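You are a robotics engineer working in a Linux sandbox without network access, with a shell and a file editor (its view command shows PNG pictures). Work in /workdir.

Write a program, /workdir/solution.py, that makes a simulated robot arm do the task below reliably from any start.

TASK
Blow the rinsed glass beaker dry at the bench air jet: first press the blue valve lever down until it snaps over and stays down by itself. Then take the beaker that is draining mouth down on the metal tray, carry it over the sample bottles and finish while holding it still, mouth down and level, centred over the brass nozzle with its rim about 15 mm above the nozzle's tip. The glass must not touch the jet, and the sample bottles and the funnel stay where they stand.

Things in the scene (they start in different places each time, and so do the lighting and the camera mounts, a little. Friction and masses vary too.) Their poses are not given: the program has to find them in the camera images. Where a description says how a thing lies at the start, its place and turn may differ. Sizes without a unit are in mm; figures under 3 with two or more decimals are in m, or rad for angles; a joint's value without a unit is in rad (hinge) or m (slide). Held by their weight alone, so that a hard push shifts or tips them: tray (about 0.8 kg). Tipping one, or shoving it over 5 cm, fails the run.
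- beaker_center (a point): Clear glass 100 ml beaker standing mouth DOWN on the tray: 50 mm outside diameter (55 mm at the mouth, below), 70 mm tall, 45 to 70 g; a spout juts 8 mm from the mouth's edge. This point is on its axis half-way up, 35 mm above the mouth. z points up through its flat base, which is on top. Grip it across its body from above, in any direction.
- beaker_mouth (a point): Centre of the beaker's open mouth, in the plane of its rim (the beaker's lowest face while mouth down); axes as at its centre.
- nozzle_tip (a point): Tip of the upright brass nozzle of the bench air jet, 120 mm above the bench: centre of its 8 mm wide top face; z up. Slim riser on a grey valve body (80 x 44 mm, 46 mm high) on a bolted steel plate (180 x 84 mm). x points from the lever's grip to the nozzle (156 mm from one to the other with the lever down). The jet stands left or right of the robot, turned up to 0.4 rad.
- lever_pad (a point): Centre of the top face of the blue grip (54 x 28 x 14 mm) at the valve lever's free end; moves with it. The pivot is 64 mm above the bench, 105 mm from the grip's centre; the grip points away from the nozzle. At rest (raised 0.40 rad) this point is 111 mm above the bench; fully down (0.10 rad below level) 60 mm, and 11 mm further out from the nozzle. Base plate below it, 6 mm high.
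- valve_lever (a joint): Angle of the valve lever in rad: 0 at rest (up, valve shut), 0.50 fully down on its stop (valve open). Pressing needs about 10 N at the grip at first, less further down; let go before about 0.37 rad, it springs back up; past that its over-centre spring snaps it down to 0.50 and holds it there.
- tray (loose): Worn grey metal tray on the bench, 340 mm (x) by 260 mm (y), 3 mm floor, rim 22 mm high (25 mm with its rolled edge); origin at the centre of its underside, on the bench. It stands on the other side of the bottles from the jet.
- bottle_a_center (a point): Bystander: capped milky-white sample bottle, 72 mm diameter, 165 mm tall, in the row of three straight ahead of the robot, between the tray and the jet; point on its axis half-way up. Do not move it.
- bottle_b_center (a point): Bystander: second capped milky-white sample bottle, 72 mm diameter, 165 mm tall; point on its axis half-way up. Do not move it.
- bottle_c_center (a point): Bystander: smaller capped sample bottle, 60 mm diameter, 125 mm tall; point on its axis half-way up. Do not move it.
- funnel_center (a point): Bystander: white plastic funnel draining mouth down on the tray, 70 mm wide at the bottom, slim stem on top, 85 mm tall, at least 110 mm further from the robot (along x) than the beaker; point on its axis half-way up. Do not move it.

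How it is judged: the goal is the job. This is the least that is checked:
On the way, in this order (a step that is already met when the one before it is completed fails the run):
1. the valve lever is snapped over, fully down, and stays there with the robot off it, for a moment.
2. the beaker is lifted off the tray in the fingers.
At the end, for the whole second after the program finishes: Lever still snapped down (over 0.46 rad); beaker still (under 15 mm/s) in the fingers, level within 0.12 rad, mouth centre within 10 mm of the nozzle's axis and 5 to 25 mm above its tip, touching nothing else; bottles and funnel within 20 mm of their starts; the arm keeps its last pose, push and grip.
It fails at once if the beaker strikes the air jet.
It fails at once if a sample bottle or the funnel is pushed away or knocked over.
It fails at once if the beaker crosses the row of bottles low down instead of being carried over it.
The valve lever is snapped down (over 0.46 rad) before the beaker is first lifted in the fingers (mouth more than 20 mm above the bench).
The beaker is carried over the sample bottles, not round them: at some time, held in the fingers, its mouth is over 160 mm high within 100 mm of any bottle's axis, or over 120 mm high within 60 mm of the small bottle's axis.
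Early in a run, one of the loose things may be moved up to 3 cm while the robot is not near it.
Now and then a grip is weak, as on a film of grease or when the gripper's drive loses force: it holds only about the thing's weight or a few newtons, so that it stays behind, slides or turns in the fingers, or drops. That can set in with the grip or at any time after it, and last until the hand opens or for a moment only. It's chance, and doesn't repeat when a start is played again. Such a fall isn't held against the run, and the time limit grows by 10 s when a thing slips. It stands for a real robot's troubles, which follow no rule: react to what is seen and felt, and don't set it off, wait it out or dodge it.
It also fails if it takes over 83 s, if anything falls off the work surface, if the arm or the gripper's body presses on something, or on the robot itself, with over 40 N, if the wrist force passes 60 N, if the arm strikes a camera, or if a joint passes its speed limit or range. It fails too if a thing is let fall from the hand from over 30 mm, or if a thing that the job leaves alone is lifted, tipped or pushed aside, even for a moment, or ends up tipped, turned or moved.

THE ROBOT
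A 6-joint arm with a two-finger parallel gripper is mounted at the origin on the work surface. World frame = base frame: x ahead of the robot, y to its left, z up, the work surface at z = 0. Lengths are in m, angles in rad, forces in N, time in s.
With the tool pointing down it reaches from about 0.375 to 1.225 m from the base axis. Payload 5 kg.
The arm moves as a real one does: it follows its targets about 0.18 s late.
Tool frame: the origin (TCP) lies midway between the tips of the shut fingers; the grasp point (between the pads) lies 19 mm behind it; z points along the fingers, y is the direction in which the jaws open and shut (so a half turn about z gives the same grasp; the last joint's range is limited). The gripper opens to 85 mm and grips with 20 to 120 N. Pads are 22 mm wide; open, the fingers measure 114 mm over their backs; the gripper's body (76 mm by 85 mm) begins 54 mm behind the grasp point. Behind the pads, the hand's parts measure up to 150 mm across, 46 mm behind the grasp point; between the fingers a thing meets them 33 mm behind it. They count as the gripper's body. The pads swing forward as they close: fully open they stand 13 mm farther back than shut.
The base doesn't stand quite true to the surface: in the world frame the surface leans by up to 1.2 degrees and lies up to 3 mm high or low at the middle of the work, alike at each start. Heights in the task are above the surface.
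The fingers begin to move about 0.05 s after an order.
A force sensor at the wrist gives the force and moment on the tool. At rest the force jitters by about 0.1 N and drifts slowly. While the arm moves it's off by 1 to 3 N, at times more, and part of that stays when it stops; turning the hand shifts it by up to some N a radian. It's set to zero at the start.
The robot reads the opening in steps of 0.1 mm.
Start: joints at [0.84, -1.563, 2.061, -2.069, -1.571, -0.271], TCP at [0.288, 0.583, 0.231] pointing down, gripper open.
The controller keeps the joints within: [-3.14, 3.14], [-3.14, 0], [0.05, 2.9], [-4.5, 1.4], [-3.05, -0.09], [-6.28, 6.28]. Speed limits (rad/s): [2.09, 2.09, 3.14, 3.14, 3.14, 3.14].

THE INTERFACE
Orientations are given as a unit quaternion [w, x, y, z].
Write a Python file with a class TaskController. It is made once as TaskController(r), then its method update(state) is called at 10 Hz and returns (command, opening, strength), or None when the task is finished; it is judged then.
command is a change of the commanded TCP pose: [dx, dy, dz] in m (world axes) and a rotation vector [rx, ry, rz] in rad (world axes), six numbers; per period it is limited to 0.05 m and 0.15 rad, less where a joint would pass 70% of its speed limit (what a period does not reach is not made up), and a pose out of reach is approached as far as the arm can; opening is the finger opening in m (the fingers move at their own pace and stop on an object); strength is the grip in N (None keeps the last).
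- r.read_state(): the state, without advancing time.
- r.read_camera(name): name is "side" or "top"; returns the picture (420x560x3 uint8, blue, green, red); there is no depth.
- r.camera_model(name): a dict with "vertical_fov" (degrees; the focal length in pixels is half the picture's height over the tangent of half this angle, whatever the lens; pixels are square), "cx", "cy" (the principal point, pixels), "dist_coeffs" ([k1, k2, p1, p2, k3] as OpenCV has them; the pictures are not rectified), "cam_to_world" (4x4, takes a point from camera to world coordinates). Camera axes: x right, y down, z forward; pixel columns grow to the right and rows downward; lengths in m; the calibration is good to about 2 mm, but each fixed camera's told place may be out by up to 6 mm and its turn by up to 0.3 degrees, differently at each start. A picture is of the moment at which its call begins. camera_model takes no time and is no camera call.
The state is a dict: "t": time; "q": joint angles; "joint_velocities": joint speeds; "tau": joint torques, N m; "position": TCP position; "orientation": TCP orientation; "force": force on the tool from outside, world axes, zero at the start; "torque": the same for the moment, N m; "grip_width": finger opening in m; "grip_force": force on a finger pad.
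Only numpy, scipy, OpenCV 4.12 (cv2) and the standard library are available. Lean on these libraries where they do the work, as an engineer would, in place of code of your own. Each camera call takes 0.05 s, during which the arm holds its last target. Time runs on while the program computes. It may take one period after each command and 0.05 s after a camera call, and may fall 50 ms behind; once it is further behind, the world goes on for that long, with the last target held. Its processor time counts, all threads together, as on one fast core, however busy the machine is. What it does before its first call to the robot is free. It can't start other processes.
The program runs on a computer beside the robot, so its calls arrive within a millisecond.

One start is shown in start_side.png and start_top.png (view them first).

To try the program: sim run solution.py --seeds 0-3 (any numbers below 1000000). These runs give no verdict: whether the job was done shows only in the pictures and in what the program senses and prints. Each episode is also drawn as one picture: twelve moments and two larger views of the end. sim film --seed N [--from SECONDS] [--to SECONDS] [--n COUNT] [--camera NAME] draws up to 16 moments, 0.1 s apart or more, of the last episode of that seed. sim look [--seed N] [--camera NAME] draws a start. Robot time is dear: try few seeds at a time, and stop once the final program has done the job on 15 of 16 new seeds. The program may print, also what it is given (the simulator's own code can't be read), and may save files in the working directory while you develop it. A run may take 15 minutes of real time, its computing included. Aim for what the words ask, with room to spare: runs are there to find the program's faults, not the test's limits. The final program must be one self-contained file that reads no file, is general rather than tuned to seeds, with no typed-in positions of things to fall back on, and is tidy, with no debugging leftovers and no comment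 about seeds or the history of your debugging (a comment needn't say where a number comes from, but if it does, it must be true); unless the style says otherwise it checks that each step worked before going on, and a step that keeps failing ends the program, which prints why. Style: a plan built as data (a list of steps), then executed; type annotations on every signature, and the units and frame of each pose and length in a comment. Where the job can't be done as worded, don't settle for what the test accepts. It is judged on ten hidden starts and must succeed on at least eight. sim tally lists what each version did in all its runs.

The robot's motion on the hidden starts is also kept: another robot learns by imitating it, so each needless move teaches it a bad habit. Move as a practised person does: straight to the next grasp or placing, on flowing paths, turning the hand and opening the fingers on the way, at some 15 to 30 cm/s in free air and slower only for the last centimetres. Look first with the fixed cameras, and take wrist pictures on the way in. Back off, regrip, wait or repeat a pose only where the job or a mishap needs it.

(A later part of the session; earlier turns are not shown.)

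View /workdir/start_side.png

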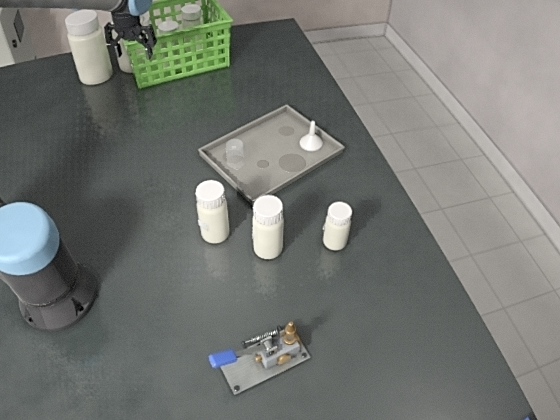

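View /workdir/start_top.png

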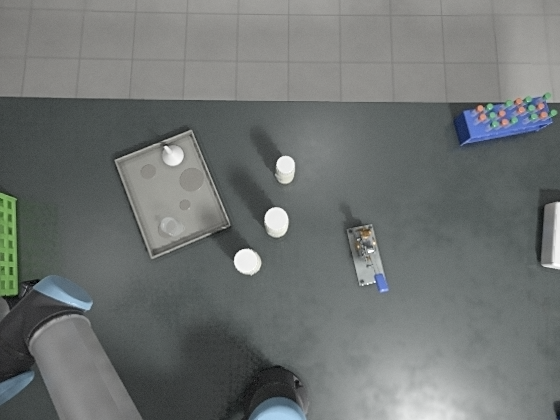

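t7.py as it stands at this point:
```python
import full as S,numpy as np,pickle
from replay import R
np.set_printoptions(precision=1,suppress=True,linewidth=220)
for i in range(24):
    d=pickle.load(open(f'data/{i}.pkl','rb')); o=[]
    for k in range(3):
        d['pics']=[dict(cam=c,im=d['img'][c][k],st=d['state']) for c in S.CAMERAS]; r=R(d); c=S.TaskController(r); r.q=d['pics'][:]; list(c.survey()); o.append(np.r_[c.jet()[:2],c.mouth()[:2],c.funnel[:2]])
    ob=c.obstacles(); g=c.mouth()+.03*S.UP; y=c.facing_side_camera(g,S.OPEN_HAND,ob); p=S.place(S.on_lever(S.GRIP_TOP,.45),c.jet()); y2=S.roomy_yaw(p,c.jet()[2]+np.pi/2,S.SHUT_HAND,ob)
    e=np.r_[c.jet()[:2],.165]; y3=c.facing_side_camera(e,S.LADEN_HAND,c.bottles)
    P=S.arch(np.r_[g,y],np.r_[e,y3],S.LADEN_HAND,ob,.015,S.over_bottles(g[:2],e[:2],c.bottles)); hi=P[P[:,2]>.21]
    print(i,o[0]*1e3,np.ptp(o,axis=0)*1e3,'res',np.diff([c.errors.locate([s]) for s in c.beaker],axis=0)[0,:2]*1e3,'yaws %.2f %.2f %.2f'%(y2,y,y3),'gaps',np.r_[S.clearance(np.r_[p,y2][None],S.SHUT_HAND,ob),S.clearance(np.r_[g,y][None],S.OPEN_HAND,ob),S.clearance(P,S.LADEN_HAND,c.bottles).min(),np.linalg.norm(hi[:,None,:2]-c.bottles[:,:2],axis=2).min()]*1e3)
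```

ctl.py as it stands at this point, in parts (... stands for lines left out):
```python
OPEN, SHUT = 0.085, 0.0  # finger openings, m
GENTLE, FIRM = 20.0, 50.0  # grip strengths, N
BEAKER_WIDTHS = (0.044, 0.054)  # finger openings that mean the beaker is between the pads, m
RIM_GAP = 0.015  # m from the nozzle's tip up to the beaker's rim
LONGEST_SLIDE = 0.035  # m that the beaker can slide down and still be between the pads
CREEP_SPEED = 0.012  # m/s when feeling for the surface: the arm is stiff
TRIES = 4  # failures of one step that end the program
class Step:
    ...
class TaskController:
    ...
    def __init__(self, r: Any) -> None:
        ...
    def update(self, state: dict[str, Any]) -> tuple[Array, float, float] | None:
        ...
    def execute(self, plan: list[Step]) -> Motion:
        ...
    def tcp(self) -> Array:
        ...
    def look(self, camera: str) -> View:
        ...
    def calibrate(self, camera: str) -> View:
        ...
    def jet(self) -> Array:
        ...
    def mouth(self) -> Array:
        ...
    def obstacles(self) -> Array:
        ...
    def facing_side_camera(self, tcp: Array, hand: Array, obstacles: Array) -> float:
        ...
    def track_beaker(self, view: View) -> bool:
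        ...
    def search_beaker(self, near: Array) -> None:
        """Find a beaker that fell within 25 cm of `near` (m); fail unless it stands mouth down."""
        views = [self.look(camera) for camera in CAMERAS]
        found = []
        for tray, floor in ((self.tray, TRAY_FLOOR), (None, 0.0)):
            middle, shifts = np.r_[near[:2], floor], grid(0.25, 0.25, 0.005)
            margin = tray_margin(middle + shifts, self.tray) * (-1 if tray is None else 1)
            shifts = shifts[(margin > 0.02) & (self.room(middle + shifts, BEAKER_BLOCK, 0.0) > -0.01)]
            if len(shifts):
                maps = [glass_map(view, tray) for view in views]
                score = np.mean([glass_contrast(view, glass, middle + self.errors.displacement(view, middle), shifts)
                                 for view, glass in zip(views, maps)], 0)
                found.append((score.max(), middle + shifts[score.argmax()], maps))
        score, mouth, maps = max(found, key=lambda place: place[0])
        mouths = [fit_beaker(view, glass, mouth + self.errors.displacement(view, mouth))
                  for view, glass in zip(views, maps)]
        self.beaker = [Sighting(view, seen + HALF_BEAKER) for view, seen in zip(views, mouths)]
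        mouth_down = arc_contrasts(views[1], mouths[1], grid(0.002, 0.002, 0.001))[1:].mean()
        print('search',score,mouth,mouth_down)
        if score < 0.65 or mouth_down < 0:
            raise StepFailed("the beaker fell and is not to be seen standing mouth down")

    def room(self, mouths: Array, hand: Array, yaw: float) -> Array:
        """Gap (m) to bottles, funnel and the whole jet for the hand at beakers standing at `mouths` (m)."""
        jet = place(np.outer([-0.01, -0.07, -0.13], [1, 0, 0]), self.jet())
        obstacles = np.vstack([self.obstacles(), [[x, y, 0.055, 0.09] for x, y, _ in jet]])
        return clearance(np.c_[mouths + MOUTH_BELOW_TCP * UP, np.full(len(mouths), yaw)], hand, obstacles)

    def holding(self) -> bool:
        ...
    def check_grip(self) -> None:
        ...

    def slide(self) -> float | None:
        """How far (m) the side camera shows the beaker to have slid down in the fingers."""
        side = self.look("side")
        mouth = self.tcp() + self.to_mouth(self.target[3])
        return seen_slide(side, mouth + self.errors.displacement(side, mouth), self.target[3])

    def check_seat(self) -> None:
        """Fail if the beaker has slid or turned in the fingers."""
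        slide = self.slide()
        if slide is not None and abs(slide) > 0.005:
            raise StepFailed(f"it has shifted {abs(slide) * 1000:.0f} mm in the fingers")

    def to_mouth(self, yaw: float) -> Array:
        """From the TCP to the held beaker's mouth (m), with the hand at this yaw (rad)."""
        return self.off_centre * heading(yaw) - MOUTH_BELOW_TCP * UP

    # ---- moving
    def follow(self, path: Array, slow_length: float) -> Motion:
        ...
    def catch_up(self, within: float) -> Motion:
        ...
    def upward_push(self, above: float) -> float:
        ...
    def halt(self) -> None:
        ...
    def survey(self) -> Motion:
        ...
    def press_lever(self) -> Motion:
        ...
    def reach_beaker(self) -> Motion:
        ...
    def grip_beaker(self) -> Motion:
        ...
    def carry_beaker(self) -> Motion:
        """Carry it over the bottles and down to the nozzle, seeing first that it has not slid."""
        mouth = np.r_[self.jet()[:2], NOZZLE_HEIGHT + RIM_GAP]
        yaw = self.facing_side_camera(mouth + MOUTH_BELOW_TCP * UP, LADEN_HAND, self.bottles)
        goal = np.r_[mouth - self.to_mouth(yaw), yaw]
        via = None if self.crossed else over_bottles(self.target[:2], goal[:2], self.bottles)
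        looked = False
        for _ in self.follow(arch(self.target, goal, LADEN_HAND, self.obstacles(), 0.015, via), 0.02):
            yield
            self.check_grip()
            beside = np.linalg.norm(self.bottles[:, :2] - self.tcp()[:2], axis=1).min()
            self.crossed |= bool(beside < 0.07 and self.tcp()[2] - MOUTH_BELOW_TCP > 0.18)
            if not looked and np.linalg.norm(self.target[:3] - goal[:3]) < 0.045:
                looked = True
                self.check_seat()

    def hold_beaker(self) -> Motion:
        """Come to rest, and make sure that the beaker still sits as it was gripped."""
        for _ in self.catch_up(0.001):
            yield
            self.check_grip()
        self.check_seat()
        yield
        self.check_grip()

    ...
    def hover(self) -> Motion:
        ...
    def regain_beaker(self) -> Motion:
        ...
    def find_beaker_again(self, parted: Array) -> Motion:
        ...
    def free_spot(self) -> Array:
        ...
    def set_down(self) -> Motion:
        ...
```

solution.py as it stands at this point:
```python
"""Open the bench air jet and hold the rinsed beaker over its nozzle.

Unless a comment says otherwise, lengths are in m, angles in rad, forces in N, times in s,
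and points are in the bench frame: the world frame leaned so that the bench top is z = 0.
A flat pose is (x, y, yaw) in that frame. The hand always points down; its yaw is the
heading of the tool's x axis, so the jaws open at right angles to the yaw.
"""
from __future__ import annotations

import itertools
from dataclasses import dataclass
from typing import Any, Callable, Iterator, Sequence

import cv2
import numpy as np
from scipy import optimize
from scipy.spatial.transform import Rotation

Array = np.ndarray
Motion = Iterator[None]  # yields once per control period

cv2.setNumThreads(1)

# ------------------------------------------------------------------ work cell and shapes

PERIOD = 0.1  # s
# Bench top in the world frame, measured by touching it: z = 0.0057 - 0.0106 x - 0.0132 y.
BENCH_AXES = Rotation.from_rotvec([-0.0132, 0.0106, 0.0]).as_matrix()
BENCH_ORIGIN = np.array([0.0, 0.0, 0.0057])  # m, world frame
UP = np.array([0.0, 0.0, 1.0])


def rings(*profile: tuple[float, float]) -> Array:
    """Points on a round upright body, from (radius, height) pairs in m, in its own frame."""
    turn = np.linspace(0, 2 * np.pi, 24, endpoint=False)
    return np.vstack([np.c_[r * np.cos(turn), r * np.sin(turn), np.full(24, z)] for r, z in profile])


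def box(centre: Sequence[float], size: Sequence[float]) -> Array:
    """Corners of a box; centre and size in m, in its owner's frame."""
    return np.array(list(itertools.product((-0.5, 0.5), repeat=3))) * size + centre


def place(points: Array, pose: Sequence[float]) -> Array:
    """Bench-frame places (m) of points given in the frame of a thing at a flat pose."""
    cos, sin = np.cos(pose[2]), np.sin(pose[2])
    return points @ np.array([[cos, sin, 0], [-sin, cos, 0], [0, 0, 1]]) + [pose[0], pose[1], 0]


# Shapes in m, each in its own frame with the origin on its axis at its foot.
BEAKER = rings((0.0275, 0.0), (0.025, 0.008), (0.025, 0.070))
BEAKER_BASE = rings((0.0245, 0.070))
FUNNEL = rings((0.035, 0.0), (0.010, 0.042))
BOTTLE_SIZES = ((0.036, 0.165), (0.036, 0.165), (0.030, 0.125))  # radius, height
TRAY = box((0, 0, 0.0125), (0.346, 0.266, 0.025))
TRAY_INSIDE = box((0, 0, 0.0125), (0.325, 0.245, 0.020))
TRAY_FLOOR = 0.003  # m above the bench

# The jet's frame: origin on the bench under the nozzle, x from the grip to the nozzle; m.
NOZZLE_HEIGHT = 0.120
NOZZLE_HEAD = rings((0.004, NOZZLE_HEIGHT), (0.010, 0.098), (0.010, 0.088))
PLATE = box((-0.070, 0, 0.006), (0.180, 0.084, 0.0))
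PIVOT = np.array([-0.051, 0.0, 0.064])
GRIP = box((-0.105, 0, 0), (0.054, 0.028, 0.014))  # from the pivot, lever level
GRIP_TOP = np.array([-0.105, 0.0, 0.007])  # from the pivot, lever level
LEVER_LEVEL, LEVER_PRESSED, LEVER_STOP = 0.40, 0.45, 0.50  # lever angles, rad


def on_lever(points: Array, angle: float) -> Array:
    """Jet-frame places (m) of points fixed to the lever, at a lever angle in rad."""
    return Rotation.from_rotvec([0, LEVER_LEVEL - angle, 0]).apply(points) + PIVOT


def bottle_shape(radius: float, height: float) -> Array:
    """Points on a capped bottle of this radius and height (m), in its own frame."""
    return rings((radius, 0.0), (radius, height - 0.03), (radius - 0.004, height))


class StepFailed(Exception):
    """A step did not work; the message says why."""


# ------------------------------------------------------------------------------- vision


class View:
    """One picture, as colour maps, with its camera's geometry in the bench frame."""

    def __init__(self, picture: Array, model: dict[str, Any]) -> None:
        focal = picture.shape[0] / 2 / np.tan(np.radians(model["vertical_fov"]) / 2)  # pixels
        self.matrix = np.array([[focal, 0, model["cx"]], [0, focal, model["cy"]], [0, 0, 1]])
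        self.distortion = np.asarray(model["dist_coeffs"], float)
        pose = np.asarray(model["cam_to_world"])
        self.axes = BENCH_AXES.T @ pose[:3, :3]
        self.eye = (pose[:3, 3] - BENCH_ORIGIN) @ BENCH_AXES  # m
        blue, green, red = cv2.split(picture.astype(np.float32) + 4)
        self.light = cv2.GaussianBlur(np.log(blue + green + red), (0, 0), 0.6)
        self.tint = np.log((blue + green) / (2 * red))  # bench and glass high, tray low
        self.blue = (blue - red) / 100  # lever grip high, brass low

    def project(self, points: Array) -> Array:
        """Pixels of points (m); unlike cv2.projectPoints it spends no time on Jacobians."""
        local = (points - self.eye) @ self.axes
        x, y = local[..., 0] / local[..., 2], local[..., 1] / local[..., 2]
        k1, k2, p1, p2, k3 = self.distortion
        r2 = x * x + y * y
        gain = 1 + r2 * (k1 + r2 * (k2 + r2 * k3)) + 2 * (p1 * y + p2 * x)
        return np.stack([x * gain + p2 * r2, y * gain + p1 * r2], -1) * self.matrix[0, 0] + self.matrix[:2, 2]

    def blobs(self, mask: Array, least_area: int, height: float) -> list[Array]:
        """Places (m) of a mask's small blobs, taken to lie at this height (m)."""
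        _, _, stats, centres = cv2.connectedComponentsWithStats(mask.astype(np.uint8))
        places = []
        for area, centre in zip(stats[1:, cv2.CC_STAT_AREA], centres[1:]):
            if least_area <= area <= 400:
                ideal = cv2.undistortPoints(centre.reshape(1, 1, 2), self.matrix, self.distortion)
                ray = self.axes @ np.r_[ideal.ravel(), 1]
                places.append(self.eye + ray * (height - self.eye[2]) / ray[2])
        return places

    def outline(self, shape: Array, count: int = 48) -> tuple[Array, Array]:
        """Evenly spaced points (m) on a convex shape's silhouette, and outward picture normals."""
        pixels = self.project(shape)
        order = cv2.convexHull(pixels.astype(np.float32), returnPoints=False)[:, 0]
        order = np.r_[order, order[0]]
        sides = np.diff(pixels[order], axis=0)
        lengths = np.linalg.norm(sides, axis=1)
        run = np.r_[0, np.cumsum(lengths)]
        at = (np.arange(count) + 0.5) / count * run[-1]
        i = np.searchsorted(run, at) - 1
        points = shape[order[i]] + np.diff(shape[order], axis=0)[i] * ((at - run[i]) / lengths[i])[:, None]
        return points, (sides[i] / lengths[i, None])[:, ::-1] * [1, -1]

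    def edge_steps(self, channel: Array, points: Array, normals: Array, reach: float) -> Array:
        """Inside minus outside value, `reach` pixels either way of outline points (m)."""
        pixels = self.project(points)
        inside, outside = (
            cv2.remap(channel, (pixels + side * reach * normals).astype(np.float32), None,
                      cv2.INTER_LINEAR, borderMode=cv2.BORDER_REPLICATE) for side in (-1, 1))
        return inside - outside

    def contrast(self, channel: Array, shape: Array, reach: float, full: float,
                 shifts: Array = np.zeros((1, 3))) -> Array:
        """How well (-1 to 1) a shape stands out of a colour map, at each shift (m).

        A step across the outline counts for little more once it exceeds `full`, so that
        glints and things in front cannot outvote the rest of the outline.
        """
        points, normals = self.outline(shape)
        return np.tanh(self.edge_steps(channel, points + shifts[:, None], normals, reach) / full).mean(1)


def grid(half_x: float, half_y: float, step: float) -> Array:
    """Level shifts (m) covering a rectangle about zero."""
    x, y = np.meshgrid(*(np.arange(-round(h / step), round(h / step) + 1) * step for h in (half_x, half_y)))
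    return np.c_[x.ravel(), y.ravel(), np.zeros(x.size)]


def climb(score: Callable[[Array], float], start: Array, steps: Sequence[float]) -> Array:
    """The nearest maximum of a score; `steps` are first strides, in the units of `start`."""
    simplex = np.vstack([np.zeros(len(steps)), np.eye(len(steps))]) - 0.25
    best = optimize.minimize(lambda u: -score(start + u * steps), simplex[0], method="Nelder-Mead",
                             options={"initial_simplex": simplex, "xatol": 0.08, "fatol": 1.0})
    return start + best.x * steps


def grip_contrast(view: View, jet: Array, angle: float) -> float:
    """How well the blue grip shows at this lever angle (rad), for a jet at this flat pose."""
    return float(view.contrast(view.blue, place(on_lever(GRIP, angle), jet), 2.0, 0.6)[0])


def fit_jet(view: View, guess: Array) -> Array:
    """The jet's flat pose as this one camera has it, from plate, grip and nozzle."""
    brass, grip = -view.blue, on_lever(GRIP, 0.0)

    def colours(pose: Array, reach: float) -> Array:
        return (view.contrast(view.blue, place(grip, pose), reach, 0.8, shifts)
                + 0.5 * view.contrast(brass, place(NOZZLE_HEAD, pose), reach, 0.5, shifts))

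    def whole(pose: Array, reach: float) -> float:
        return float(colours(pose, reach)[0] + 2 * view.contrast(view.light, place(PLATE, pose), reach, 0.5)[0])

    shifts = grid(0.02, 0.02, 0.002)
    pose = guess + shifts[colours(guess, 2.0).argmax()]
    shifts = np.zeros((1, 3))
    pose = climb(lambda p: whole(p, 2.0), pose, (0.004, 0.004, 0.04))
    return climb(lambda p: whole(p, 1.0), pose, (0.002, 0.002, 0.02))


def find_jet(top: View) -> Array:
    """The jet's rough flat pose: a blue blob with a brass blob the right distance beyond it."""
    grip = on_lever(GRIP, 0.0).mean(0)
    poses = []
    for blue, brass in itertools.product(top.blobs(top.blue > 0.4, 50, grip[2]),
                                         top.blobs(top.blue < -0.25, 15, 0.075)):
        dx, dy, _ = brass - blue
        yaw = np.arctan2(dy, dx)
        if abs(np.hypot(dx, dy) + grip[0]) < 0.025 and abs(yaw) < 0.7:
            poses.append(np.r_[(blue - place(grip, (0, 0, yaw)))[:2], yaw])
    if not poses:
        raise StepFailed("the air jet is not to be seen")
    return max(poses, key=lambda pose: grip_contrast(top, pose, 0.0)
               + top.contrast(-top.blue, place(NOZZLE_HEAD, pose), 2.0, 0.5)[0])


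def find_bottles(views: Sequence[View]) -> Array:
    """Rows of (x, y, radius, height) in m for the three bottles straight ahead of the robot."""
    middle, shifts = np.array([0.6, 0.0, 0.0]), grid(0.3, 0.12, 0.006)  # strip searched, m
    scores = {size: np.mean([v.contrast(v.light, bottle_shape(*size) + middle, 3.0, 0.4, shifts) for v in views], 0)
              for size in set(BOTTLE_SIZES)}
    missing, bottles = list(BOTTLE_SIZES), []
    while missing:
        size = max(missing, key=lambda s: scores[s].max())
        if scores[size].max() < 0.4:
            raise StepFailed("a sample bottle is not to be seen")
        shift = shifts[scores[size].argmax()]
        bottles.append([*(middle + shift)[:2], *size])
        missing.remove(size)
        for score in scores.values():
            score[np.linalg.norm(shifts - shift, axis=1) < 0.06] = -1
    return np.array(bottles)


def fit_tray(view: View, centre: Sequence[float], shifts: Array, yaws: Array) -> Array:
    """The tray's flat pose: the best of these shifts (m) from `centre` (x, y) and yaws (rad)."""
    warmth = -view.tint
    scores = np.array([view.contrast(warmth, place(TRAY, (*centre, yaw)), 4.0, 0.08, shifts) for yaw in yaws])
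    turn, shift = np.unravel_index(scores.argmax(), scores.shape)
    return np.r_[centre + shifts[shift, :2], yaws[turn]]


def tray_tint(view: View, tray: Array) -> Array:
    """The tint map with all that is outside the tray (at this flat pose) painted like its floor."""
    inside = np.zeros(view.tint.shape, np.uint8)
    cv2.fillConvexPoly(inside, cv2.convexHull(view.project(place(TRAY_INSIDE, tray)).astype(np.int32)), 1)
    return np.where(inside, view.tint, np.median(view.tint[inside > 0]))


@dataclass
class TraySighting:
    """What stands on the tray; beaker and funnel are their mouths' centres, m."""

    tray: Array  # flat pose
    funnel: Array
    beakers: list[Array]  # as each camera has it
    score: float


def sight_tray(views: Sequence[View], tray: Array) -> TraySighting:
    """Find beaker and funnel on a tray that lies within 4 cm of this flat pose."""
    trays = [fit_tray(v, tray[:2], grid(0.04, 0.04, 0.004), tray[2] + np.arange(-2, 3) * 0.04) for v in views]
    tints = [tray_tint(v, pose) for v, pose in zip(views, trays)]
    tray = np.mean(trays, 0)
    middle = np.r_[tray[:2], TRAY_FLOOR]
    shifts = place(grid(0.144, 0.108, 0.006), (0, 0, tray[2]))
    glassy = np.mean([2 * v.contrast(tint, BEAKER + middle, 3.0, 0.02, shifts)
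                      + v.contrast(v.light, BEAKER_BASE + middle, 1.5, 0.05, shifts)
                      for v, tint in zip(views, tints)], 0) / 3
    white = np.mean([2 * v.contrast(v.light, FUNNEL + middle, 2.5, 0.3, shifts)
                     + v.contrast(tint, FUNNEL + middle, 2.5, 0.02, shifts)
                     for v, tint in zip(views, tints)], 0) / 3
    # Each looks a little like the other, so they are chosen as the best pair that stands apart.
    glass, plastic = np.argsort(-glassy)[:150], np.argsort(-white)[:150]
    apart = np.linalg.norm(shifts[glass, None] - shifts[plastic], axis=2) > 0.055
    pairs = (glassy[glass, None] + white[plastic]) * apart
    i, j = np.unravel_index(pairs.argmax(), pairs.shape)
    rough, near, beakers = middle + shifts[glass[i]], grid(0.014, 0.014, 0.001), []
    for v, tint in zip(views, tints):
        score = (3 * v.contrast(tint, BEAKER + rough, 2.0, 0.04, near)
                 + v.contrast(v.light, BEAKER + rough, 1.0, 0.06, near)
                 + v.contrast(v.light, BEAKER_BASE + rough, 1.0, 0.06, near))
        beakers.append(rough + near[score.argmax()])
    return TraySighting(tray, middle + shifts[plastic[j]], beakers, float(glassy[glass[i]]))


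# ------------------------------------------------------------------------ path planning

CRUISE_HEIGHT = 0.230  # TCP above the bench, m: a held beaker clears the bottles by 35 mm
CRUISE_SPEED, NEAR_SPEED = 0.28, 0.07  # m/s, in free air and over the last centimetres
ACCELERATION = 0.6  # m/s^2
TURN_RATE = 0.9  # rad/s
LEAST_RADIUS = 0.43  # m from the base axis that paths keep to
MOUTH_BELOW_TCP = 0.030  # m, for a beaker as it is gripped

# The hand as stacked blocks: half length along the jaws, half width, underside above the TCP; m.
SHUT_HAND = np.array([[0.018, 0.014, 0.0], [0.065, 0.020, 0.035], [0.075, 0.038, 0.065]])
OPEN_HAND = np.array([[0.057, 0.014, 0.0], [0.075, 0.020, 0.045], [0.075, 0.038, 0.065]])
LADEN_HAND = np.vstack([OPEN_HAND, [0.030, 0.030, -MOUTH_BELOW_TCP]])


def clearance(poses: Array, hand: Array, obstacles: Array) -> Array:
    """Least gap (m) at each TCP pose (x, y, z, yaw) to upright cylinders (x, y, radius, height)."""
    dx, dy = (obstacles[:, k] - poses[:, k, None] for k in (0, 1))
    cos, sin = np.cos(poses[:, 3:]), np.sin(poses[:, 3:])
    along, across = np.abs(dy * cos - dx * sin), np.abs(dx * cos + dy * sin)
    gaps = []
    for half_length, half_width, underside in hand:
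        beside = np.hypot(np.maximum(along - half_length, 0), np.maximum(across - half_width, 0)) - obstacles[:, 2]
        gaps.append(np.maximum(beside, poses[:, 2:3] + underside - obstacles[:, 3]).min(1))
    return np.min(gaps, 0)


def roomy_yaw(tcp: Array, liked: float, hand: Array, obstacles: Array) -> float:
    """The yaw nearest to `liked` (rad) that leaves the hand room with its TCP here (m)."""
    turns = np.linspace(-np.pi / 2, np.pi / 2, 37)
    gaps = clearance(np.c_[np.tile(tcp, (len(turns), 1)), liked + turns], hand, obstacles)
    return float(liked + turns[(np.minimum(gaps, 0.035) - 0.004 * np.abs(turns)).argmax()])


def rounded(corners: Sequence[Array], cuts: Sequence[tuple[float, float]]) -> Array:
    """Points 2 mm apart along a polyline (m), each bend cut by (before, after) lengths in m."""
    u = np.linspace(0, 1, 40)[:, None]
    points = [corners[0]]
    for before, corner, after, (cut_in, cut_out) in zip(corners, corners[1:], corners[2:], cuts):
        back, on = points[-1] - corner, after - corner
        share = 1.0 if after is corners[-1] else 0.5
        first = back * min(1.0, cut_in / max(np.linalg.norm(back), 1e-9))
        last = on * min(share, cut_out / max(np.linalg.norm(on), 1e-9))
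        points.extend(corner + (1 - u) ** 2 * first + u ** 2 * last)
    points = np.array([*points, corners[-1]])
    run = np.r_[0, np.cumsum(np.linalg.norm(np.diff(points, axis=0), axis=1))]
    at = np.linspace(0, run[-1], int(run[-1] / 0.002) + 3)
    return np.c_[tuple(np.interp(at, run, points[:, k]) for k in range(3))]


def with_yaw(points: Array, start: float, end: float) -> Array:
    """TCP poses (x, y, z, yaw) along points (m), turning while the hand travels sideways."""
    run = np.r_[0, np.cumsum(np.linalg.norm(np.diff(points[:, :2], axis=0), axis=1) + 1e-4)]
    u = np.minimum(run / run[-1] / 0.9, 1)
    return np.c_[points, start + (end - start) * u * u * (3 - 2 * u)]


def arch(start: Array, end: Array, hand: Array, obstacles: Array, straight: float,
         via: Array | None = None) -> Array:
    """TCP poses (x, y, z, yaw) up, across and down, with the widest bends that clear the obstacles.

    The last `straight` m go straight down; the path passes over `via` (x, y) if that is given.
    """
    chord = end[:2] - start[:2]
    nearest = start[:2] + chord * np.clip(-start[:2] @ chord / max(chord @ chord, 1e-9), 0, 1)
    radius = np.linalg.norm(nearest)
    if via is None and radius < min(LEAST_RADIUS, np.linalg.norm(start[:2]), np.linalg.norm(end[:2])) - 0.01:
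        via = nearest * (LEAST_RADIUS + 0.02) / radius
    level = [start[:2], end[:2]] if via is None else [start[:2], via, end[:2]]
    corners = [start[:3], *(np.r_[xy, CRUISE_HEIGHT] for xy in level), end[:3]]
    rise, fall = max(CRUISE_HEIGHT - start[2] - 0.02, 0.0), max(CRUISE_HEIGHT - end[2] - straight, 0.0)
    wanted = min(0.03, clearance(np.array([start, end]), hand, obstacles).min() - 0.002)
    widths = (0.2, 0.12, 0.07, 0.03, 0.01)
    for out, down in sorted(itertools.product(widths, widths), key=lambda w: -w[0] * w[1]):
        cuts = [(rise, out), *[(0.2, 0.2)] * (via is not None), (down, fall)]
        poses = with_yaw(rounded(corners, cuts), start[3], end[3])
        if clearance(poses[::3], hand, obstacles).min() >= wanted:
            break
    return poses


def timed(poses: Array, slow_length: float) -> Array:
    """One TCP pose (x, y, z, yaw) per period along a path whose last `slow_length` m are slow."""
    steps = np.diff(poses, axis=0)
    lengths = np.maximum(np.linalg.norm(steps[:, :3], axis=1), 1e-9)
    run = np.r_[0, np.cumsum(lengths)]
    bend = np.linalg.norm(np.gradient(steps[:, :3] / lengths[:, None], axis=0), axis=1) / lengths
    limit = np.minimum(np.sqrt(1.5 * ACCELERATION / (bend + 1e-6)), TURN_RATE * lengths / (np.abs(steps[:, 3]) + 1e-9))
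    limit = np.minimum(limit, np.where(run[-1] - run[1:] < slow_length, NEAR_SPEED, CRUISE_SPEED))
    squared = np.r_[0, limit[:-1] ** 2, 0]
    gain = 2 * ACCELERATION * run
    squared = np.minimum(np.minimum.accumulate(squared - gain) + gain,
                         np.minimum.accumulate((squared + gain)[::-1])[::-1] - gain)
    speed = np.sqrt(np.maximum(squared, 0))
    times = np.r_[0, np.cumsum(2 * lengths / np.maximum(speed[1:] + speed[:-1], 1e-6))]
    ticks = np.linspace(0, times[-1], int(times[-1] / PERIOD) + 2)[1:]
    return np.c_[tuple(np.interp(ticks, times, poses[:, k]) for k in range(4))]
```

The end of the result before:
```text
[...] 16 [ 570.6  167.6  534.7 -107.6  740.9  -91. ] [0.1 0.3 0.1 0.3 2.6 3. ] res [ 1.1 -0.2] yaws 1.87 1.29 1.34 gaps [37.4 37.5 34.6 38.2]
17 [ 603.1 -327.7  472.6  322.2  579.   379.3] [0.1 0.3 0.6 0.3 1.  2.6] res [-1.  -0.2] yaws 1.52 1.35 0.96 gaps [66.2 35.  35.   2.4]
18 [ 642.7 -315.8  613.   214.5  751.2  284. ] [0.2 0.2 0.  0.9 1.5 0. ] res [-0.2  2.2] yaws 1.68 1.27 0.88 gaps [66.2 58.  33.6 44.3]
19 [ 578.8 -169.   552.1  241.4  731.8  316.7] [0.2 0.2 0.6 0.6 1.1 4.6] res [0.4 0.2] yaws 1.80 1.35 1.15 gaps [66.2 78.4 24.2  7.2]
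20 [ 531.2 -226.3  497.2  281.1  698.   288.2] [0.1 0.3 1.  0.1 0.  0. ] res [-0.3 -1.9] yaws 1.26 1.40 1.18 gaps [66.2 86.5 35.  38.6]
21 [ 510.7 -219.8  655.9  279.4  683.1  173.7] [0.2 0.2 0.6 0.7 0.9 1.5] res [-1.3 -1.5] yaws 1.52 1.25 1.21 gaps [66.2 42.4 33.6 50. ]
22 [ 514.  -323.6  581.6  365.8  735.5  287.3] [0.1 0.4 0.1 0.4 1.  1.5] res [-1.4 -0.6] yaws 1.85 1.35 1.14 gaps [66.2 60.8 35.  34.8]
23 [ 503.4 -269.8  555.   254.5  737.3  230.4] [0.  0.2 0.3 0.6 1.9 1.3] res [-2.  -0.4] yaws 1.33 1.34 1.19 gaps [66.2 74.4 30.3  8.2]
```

```bash
cd /workdir; python3 - <<'E'
import re
def rep(a,b):
    global s
    assert s.count(a)==1,a
    s=s.replace(a,b)
s=open('base.py').read()+open('ctl.py').read()
s=re.sub(r"\n *print\('[^\n]*","",s)
rep('"""Least gap (m) at each TCP pose (x, y, z, yaw) to upright cylinders (x, y, radius, height)."""','"""Gaps (m): a row per TCP pose (x, y, z, yaw), a column per upright cylinder (x, y, radius, height)."""')
rep("obstacles[:, 3]).min(1))","obstacles[:, 3]))")
rep("liked + turns], hand, obstacles)\n","liked + turns], hand, obstacles).min(1)\n")
rep("wanted = min(0.03, clearance(np.array([start, end]), hand, obstacles).min() - 0.002)","wanted = np.minimum(0.03, clearance(np.array([start, end]), hand, obstacles).min(0) - 0.002)")
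rep("if clearance(poses[::3], hand, obstacles).min() >= wanted:","if (clearance(poses[::3], hand, obstacles) >= wanted).all():")
rep("np.full(len(mouths), yaw)], hand, obstacles)\n","np.full(len(mouths), yaw)], hand, obstacles).min(1)\n")
rep("mouth_down < 0:","mouth_down < 0.06:")
rep("key=lambda place: place[0]","key=lambda candidate: candidate[0]")
rep('''    def check_seat(self) -> None:
        """Fail if the beaker has slid or turned in the fingers."""
        slide = self.slide()
        if slide is not None and abs(slide) > 0.005:
            raise StepFailed(f"it has shifted {abs(slide) * 1000:.0f} mm in the fingers")
''','''    def check_seat(self) -> bool:
        """Fail if the beaker has slid or turned in the fingers; say whether the camera could tell."""
        slide = self.slide()
        if slide is not None and abs(slide) > 0.005:
            raise StepFailed(f"it has shifted {abs(slide) * 1000:.0f} mm in the fingers")
        return slide is not None
''')
rep('''        self.check_seat()
        yield
        self.check_grip()
''','''        seen = self.check_seat()
        yield
        self.check_grip()
        print("Done: the beaker is held over the nozzle,", "seen in place." if seen else "too faint to see.")
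''')
a=s.index('    brass, grip = -view.blue'); b=s.index('def find_jet')
s=s[:a]+'''    brass, grip = -view.blue, on_lever(GRIP, 0.0)

    def colours(pose: Array, reach: float, shifts: Array = NO_SHIFT) -> Array:
        return (view.contrast(view.blue, place(grip, pose), reach, 0.8, shifts)
                + 0.5 * view.contrast(brass, place(NOZZLE_HEAD, pose), reach, 0.5, shifts))

    def whole(pose: Array, reach: float) -> float:
        return float(colours(pose, reach)[0] + 2 * view.contrast(view.light, place(PLATE, pose), reach, 0.5)[0])

    near = grid(0.02, 0.02, 0.002)
    rough = guess + near[colours(guess, 2.0, near).argmax()]
    closer = climb(lambda pose: whole(pose, 2.0), rough, (0.004, 0.004, 0.04))
    return climb(lambda pose: whole(pose, 1.0), closer, (0.002, 0.002, 0.02))


'''+s[b:]
rep('''    def contrast(self, channel: Array, shape: Array, reach: float, full: float,
                 shifts: Array = np.zeros((1, 3))) -> Array:''','''    def contrast(self, channel: Array, shape: Array, reach: float, full: float, shifts: Array = NO_SHIFT) -> Array:''')
rep("UP = np.array([0.0, 0.0, 1.0])\n","UP = np.array([0.0, 0.0, 1.0])\nNO_SHIFT = np.zeros((1, 3))\n")
open('solution.py','w').write(s)
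E
cp solution.py full.py; python3 t7.py | awk '{print $(NF-4),$(NF-3),$(NF-2),$(NF-1),$NF}' | tr '\n' '|'; echo; sed -n '/^# -* the robot/,$p' solution.py; awk 'length>118' solution.py; wc -l solution.py
```

```text

# ---------------------------------------------------------------------------- the robot

OPEN, SHUT = 0.085, 0.0  # finger openings, m
GENTLE, FIRM = 20.0, 50.0  # grip strengths, N
BEAKER_WIDTHS = (0.044, 0.054)  # finger openings that mean the beaker is between the pads, m
RIM_GAP = 0.015  # m from the nozzle's tip up to the beaker's rim
LONGEST_SLIDE = 0.035  # m that the beaker can slide down and still be between the pads
CREEP_SPEED = 0.012  # m/s when feeling for the surface: the arm is stiff
TRIES = 4  # failures of one step that end the program


@dataclass(frozen=True)
class Step:
    """One step of the plan. Its action checks its own result and raises StepFailed."""

    name: str
    action: Callable[[], Motion]
    recovery: Callable[[], Motion] | None = None  # done after a failure...
    resume: str | None = None  # ...before going on from this step (None: the same one)


class TaskController:
    """Runs the plan, one control period per call of update."""

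    def __init__(self, r: Any) -> None:
        self.robot = r
        self.state: dict[str, Any] = r.read_state()
        tool_x = Rotation.from_quat(self.state["orientation"], scalar_first=True).apply([1, 0, 0])
        self.target = np.r_[self.tcp(), np.arctan2(tool_x[1], tool_x[0])]  # commanded x, y, z, yaw
        self.lookout = self.target  # a pose in which the arm hides nothing from the cameras
        self.opening, self.strength = OPEN, FIRM
        self.errors = MountErrors()
        self.jet_yaw = 0.0  # rad
        self.nozzle: list[Sighting] = []  # of its foot on the bench
        self.beaker: list[Sighting] = []  # of its middle while it stands
        self.doubt = 0.04  # m that the beaker may have moved since it was last sighted
        self.tray = np.zeros(3)  # flat pose
        self.funnel = np.zeros(3)  # its mouth, m
        self.bottles = np.zeros((0, 4))  # x, y, radius, height, m
        self.off_centre = 0.0  # m from the TCP to the held beaker's axis, along the tool's x
        self.free_force = 0.0  # vertical force reading in free air, N
        self.crossed = False  # the beaker has been over the bottles
        self.run = self.execute([
            Step("survey the bench", self.survey),
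            Step("press the lever", self.press_lever, self.hover),
            Step("reach the beaker", self.reach_beaker, self.regain_beaker),
            Step("grip the beaker", self.grip_beaker, self.regain_beaker, "reach the beaker"),
            Step("carry the beaker", self.carry_beaker, self.regain_beaker, "reach the beaker"),
            Step("hold the beaker", self.hold_beaker, self.regain_beaker, "reach the beaker"),
        ])

    def update(self, state: dict[str, Any]) -> tuple[Array, float, float] | None:
        """The change of commanded TCP pose (world axes; m, rad), opening (m) and strength (N)."""
        self.state, before = state, self.target
        try:
            next(self.run)
        except StopIteration:
            return None
        except StepFailed as failure:
            print(f"Stopping: {failure}.")
            return None
        change = self.target - before
        return np.r_[BENCH_AXES @ change[:3], 0, 0, change[3]], self.opening, self.strength

    def execute(self, plan: list[Step]) -> Motion:
        """Do the steps in order, recovering from failures until one of them keeps failing."""
        names = [step.name for step in plan]
        failures = dict.fromkeys(names, 0)
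        index = 0
        while index < len(plan):
            step = plan[index]
            try:
                yield from step.action()
                index += 1
            except StepFailed as failure:
                failures[step.name] += 1
                print(f"{self.state['t']:.1f} s: could not {step.name}: {failure}")
                if failures[step.name] == TRIES:
                    raise StepFailed(f"could not {step.name} in {TRIES} tries") from failure
                if step.recovery:
                    yield from step.recovery()
                index = names.index(step.resume or step.name)

    # ---- sensing

    def tcp(self) -> Array:
        """The measured TCP position, m."""
        return (self.state["position"] - BENCH_ORIGIN) @ BENCH_AXES

    def look(self, camera: str) -> View:
        """Take a picture; self.state is refreshed to be of the same moment."""
        self.state = self.robot.read_state()
        view = View(camera, self.robot.read_camera(camera), self.robot.camera_model(camera))
        view.blank(self.bottles)
        return view

    def calibrate(self, camera: str) -> View:
        """Take a picture and learn the camera's error from where it shows the wrist's cap."""
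        view = self.look(camera)
        cap = wrist_cap(self.state["q"][0]) + self.tcp()
        shift = fit_wrist_cap(view, cap)
        if shift is not None:
            self.errors.learn(Sighting(view, cap.mean(0)).effect(), shift, 0.001 if camera == "top" else 0.002)
        return view

    def jet(self) -> Array:
        """The jet's flat pose."""
        return np.r_[self.errors.locate(self.nozzle)[:2], self.jet_yaw]

    def mouth(self) -> Array:
        """The standing beaker's mouth, m."""
        return self.errors.locate(self.beaker) - HALF_BEAKER

    def obstacles(self) -> Array:
        """Bottles, funnel and nozzle as upright cylinders (x, y, radius, height), m."""
        funnel = [[*self.funnel[:2], *size] for size in ((0.035, 0.02), (0.022, 0.045), (0.007, 0.088))]
        return np.vstack([self.bottles, funnel, [*self.jet()[:2], 0.015, NOZZLE_HEIGHT]])

    def facing_side_camera(self, tcp: Array, hand: Array, obstacles: Array) -> float:
        """A yaw (rad) with room for the hand at `tcp` (m), the side camera seeing between its fingers."""
        dx, dy, _ = tcp - self.nozzle[CAMERAS.index("side")].view.eye
        return roomy_yaw(tcp, np.arctan2(dy, dx), hand, obstacles)

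    def track_beaker(self, view: View) -> bool:
        """Follow the standing beaker, tray and funnel if they have moved; say if the beaker shows."""
        expected = self.mouth() + self.errors.displacement(view, self.mouth())
        shifts = grid(0.04, 0.04, 0.004)
        tray = fit_tray(view, self.tray[:2], shifts, self.tray[2:])
        glass = glass_map(view, tray if tray_margin(expected, self.tray) > 0 else None)
        if view.name == "top":
            self.tray = np.r_[self.errors.locate([Sighting(view, tray * [1, 1, 0])])[:2], tray[2]]
            score = funnel_contrast(view, glass, self.funnel, shifts)
            if score.max() > 0.4:
                self.funnel = self.errors.locate([Sighting(view, self.funnel + shifts[score.argmax()])])
        shifts = grid(self.doubt, self.doubt, 0.004)
        score = glass_contrast(view, glass, expected, shifts)
        if score.max() > max(0.4, score[np.linalg.norm(shifts, axis=1) < 0.006].max() + 0.05):
            self.beaker = [Sighting(view, fit_beaker(view, glass, expected + shifts[score.argmax()]) + HALF_BEAKER)]
        return bool(score.max() > 0.4)

    def search_beaker(self, near: Array) -> None:
        """Find a beaker that fell within 25 cm of `near` (m); fail unless it stands mouth down."""
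        views = [self.look(camera) for camera in CAMERAS]
        found = []
        for tray, floor in ((self.tray, TRAY_FLOOR), (None, 0.0)):
            middle, shifts = np.r_[near[:2], floor], grid(0.25, 0.25, 0.005)
            margin = tray_margin(middle + shifts, self.tray) * (-1 if tray is None else 1)
            shifts = shifts[(margin > 0.02) & (self.room(middle + shifts, BEAKER_BLOCK, 0.0) > -0.01)]
            if len(shifts):
                maps = [glass_map(view, tray) for view in views]
                score = np.mean([glass_contrast(view, glass, middle + self.errors.displacement(view, middle), shifts)
                                 for view, glass in zip(views, maps)], 0)
                found.append((score.max(), middle + shifts[score.argmax()], maps))
        score, mouth, maps = max(found, key=lambda candidate: candidate[0])
        mouths = [fit_beaker(view, glass, mouth + self.errors.displacement(view, mouth))
                  for view, glass in zip(views, maps)]
        self.beaker = [Sighting(view, seen + HALF_BEAKER) for view, seen in zip(views, mouths)]
        mouth_down = arc_contrasts(views[1], mouths[1], grid(0.002, 0.002, 0.001))[1:].mean()
        if score < 0.65 or mouth_down < 0.06:
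            raise StepFailed("the beaker fell and is not to be seen standing mouth down")

    def room(self, mouths: Array, hand: Array, yaw: float) -> Array:
        """Gap (m) to bottles, funnel and the whole jet for the hand at beakers standing at `mouths` (m)."""
        jet = place(np.outer([-0.01, -0.07, -0.13], [1, 0, 0]), self.jet())
        obstacles = np.vstack([self.obstacles(), [[x, y, 0.055, 0.09] for x, y, _ in jet]])
        return clearance(np.c_[mouths + MOUTH_BELOW_TCP * UP, np.full(len(mouths), yaw)], hand, obstacles).min(1)

    def holding(self) -> bool:
        """Whether the fingers are as far apart as the beaker is wide."""
        return bool(BEAKER_WIDTHS[0] < self.state["grip_width"] < BEAKER_WIDTHS[1])

    def check_grip(self) -> None:
        """Fail unless the fingers hold the beaker firmly."""
        if not self.holding():
            raise StepFailed(f"it is not between the pads (opening {self.state['grip_width'] * 1000:.0f} mm)")
        if self.state["grip_force"] < 0.75 * FIRM:
            raise StepFailed(f"the grip is weak ({self.state['grip_force']:.0f} N)")

    def slide(self) -> float | None:
        """How far (m) the side camera shows the beaker to have slid down in the fingers."""
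        side = self.look("side")
        mouth = self.tcp() + self.to_mouth(self.target[3])
        return seen_slide(side, mouth + self.errors.displacement(side, mouth), self.target[3])

    def check_seat(self) -> bool:
        """Fail if the beaker has slid or turned in the fingers; say whether the camera could tell."""
        slide = self.slide()
        if slide is not None and abs(slide) > 0.005:
            raise StepFailed(f"it has shifted {abs(slide) * 1000:.0f} mm in the fingers")
        return slide is not None

    def to_mouth(self, yaw: float) -> Array:
        """From the TCP to the held beaker's mouth (m), with the hand at this yaw (rad)."""
        return self.off_centre * heading(yaw) - MOUTH_BELOW_TCP * UP

    # ---- moving

    def follow(self, path: Array, slow_length: float) -> Motion:
        """Move along TCP poses (x, y, z, yaw), slowly over the last `slow_length` m."""
        for self.target in timed(path, slow_length):
            yield

    def catch_up(self, within: float) -> Motion:
        """Let the lagging arm come within this distance (m) of its target."""
        for _ in range(10):
            if np.linalg.norm(self.tcp() - self.target[:3]) < within:
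                return
            yield

    def upward_push(self, above: float) -> float:
        """The upward force (N) gained since the TCP was last higher than `above` (m)."""
        if self.tcp()[2] > above:
            self.free_force = self.state["force"][2]
        return float(self.state["force"][2] - self.free_force)

    def halt(self) -> None:
        """Take back the part of the command that the arm has not yet followed."""
        self.target = self.target + np.r_[np.clip(self.tcp() - self.target[:3], -0.025, 0.025), 0]

    # ---- steps

    def survey(self) -> Motion:
        """Find everything in the fixed cameras while the arm is still out of their way."""
        self.bottles = np.zeros((0, 4))
        views = [self.look(camera) for camera in CAMERAS]
        rough = find_jet(views[0])
        jets = [fit_jet(view, rough) for view in views]
        self.jet_yaw = jets[0][2]
        self.nozzle = [Sighting(view, np.r_[jet[:2], 0]) for view, jet in zip(views, jets)]
        self.bottles = find_bottles(views)
        for view in views:
            view.blank(self.bottles)
        other_side = np.array([0.58, -0.3 * np.sign(rough[1])])  # middle of the area searched, m
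        tray = fit_tray(views[0], other_side, grid(0.2, 0.2, 0.0125), np.arange(-7, 8) * 0.1)
        trays = [fit_tray(v, tray[:2], grid(0.024, 0.024, 0.003), tray[2] + np.arange(-3, 4) * 0.025) for v in views]
        maps = [glass_map(view, pose) for view, pose in zip(views, trays)]
        self.tray = np.mean(trays, 0)
        mouth, self.funnel = find_glassware(views, maps, self.tray)
        self.beaker = [Sighting(v, fit_beaker(v, glass, mouth) + HALF_BEAKER) for v, glass in zip(views, maps)]
        self.errors.match(*self.nozzle)
        self.errors.match(*self.beaker)
        yield from ()

    def press_lever(self) -> Motion:
        """Press the grip with shut fingertips, past the snap but short of the lever's stop."""
        jet, obstacles = self.jet(), self.obstacles()
        touch, pressed = (place(on_lever(GRIP_TOP, angle), jet) for angle in (0.0, LEVER_PRESSED))
        yaw = roomy_yaw(pressed, jet[2] + np.pi / 2, SHUT_HAND, obstacles)
        stroke = np.linspace(np.r_[touch, yaw], np.r_[pressed, yaw], 24)
        self.opening = SHUT
        path = np.vstack([arch(self.target, stroke[0], SHUT_HAND, obstacles, 0.025), stroke[1:]])
        free_above, hardest = touch[2] + 0.012, 0.0  # m, N
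        for _ in self.follow(path, 0.06):
            yield
            hardest = max(hardest, self.upward_push(free_above))
            if hardest > 30:
                self.halt()
                raise StepFailed(f"the fingers met {hardest:.0f} N")
        yield
        self.track_beaker(self.calibrate("top"))
        side = self.calibrate("side")
        yield from self.catch_up(0.003)
        seen = np.r_[self.nozzle[CAMERAS.index("side")].point[:2], self.jet_yaw]
        if hardest < 3:
            raise StepFailed("the fingers felt no lever")
        if self.upward_push(free_above) > 4:
            raise StepFailed("it still pushes back")
        if grip_contrast(side, seen, 0.0) > max(0.25, grip_contrast(side, seen, LEVER_STOP)):
            raise StepFailed("it is up again")

    def reach_beaker(self) -> Motion:
        """Bring the open fingers down round the beaker, with a last look at it on the way in."""
        goal, obstacles = self.mouth() + MOUTH_BELOW_TCP * UP, self.obstacles()
        distance = np.linalg.norm(goal - self.target[:3])
        if distance < 0.003:
            return
        round_it = distance < 0.04  # the fingers are round it already: no turning, nothing to see
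        yaw = self.target[3] if round_it else self.facing_side_camera(goal, OPEN_HAND, obstacles)
        looked, wanted, aside = round_it, np.zeros(4), np.zeros(4)
        for pose in timed(arch(self.target, np.r_[goal, yaw], OPEN_HAND, obstacles, 0.07), 0.025):
            if self.tcp()[2] > 0.13:
                self.opening = OPEN
            beside = np.linalg.norm((self.tcp() - goal)[:2])
            if not looked and beside < 0.08:
                self.track_beaker(self.look("side"))
                looked, wanted = True, np.r_[self.mouth() + MOUTH_BELOW_TCP * UP - goal, 0]
            if self.upward_push(0.11) > 10 and beside < 0.08:
                self.halt()
                raise StepFailed("the fingers landed on something")
            aside = aside + np.clip(wanted - aside, -0.012, 0.012)
            self.target = pose + aside
            yield
        yield from self.catch_up(0.008)

    def grip_beaker(self) -> Motion:
        """Close on the beaker, and work out where along the pads it sits."""
        self.opening, self.strength = SHUT, FIRM
        yield
        for camera in CAMERAS:
            self.calibrate(camera)
        for _ in range(10):
            yield
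            if self.state["grip_force"] > 0.9 * FIRM or self.state["grip_width"] < BEAKER_WIDTHS[0]:
                break
        self.off_centre = float((self.mouth() - self.target[:3]) @ heading(self.target[3]))
        self.check_grip()

    def carry_beaker(self) -> Motion:
        """Carry it over the bottles and down to the nozzle, seeing first that it has not slid."""
        mouth = np.r_[self.jet()[:2], NOZZLE_HEIGHT + RIM_GAP]
        yaw = self.facing_side_camera(mouth + MOUTH_BELOW_TCP * UP, LADEN_HAND, self.bottles)
        goal = np.r_[mouth - self.to_mouth(yaw), yaw]
        via = None if self.crossed else over_bottles(self.target[:2], goal[:2], self.bottles)
        looked = False
        for _ in self.follow(arch(self.target, goal, LADEN_HAND, self.obstacles(), 0.015, via), 0.02):
            yield
            self.check_grip()
            beside = np.linalg.norm(self.bottles[:, :2] - self.tcp()[:2], axis=1).min()
            self.crossed |= bool(beside < 0.07 and self.tcp()[2] - MOUTH_BELOW_TCP > 0.18)
            if not looked and np.linalg.norm(self.target[:3] - goal[:3]) < 0.045:
                looked = True
                self.check_seat()

    def hold_beaker(self) -> Motion:
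        """Come to rest, and make sure that the beaker still sits as it was gripped."""
        for _ in self.catch_up(0.001):
            yield
            self.check_grip()
        seen = self.check_seat()
        yield
        self.check_grip()
        print("Done: the beaker is held over the nozzle,", "seen in place." if seen else "too faint to see.")

    # ---- recoveries

    def hover(self) -> Motion:
        """Rise straight up, clear of what is under the hand."""
        above = np.r_[self.target[:2], max(self.target[2], HOVER_HEIGHT), self.target[3]]
        yield from self.follow(np.linspace(self.target, above, 50), 0.0)
        yield from self.catch_up(0.015)

    def regain_beaker(self) -> Motion:
        """End with the fingers open and the beaker standing at a known place."""
        lifted = self.tcp()[2] - MOUTH_BELOW_TCP - self.mouth()[2] > 0.005
        if lifted and self.holding():
            yield from self.set_down()
        self.halt()
        stood, parted = self.holding(), self.tcp()
        self.opening = OPEN
        for _ in range(10):
            if self.state["grip_width"] < 0.06:
                yield
        if stood and lifted:
            yield from self.hover()  # it may have settled askew, so it is looked at on the way back down
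        elif not stood:
            yield from self.find_beaker_again(parted)
        self.doubt = 0.012

    def find_beaker_again(self, parted: Array) -> Motion:
        """Look for the beaker that left the fingers when the TCP was at `parted` (m)."""
        if parted[2] < 0.125:  # too low for it to have tumbled
            yield from self.hover()
            self.doubt = 0.028
            if self.track_beaker(self.look("side")):
                return
        yield from self.follow(arch(self.target, self.lookout, OPEN_HAND, self.obstacles(), 0.02), 0.0)
        self.search_beaker(parted)

    def free_spot(self) -> Array:
        """The nearest place (m) on tray or bench where the beaker can be stood and gripped again."""
        spots = np.r_[self.target[:2], 0] + grid(0.25, 0.25, 0.01)
        margin = tray_margin(spots, self.tray)
        spots[margin > 0, 2] = TRAY_FLOOR
        free = ((np.abs(margin) > 0.055) & (self.room(spots, LADEN_HAND, self.target[3]) > 0.025)
                & (np.linalg.norm(spots, axis=1) > LEAST_RADIUS) & (spots[:, 0] < 0.8))
        spots = np.vstack([self.mouth(), spots[free]])
        return spots[np.linalg.norm(spots[:, :2] - self.target[:2], axis=1).argmin()]

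    def set_down(self) -> Motion:
        """Stand the beaker down by the shortest way; ends early if it drops out of the fingers."""
        yaw, obstacles, spot = self.target[3], self.obstacles(), self.free_spot()
        side, middle = self.nozzle[CAMERAS.index("side")].view, spot + HALF_BEAKER
        self.beaker = [Sighting(side, middle + self.errors.displacement(side, middle))]
        goal = np.r_[spot - self.to_mouth(yaw), yaw]
        above = np.r_[goal[:2], min(goal[2] + LONGEST_SLIDE, self.target[2]), yaw]
        for height in (max(self.target[2], 0.195), CRUISE_HEIGHT):  # stay low if that clears everything
            path = arch(self.target, above, LADEN_HAND, obstacles, 0.02, None, height)
            if clearance(path[len(path) // 10:], LADEN_HAND, obstacles).min() > 0.01:
                break
        for _ in self.follow(path, 0.0):
            yield
            if not self.holding():
                return
        self.strength = GENTLE  # so that the beaker yields when it meets the surface
        slide = self.slide()
        creep_from = above[2] if slide is None else goal[2] + max(slide, 0.0) + 0.007
        yield
        self.free_force = self.state["force"][2]
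        while self.holding() and self.tcp()[2] > goal[2] + 0.002 and self.upward_push(np.inf) < 3.5:
            step = np.clip(self.target[2] - creep_from, CREEP_SPEED * PERIOD, NEAR_SPEED * PERIOD)
            self.target = np.r_[goal[:2], max(self.target[2] - step, goal[2]), yaw]
            yield
    limit = np.minimum(np.sqrt(1.5 * ACCELERATION / (bend + 1e-6)), TURN_RATE * lengths / (np.abs(steps[:, 3]) + 1e-9))
905 solution.py
Traceback (most recent call last):
  File "/workdir/t7.py", line 11, in <module>
    print(i,o[0]*1e3,np.ptp(o,axis=0)*1e3,'res',np.diff([c.errors.locate([s]) for s in c.beaker],axis=0)[0,:2]*1e3,'yaws %.2f %.2f %.2f'%(y2,y,y3),'gaps',np.r_[S.clearance(np.r_[p,y2][None],S.SHUT_HAND,ob),S.clearance(np.r_[g,y][None],S.OPEN_HAND,ob),S.clearance(P,S.LADEN_HAND,c.bottles).min(),np.linalg.norm(hi[:,None,:2]-c.bottles[:,:2],axis=2).min()]*1e3)
                                                                                                                                                          ~~~~~^^^^^^^^^^^^^^^^^^^^^^^^^^^^^^^^^^^^^^^^^^^^^^^^^^^^^^^^^^^^^^^^^^^^^^^^^^^^^^^^^^^^^^^^^^^^^^^^^^^^^^^^^^^^^^^^^^^^^^^^^^^^^^^^^^^^^^^^^^^^^^^^^^^^^^^^^^^^^^^^^^^^^^^^^^^^^^^^^^^^^^^^^^^^^^^^^^^
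ValueError: all the input arrays must have same number of dimensions, but the array at index 0 has 2 dimension(s) and the array at index 2 has 1 dimension(s)
```

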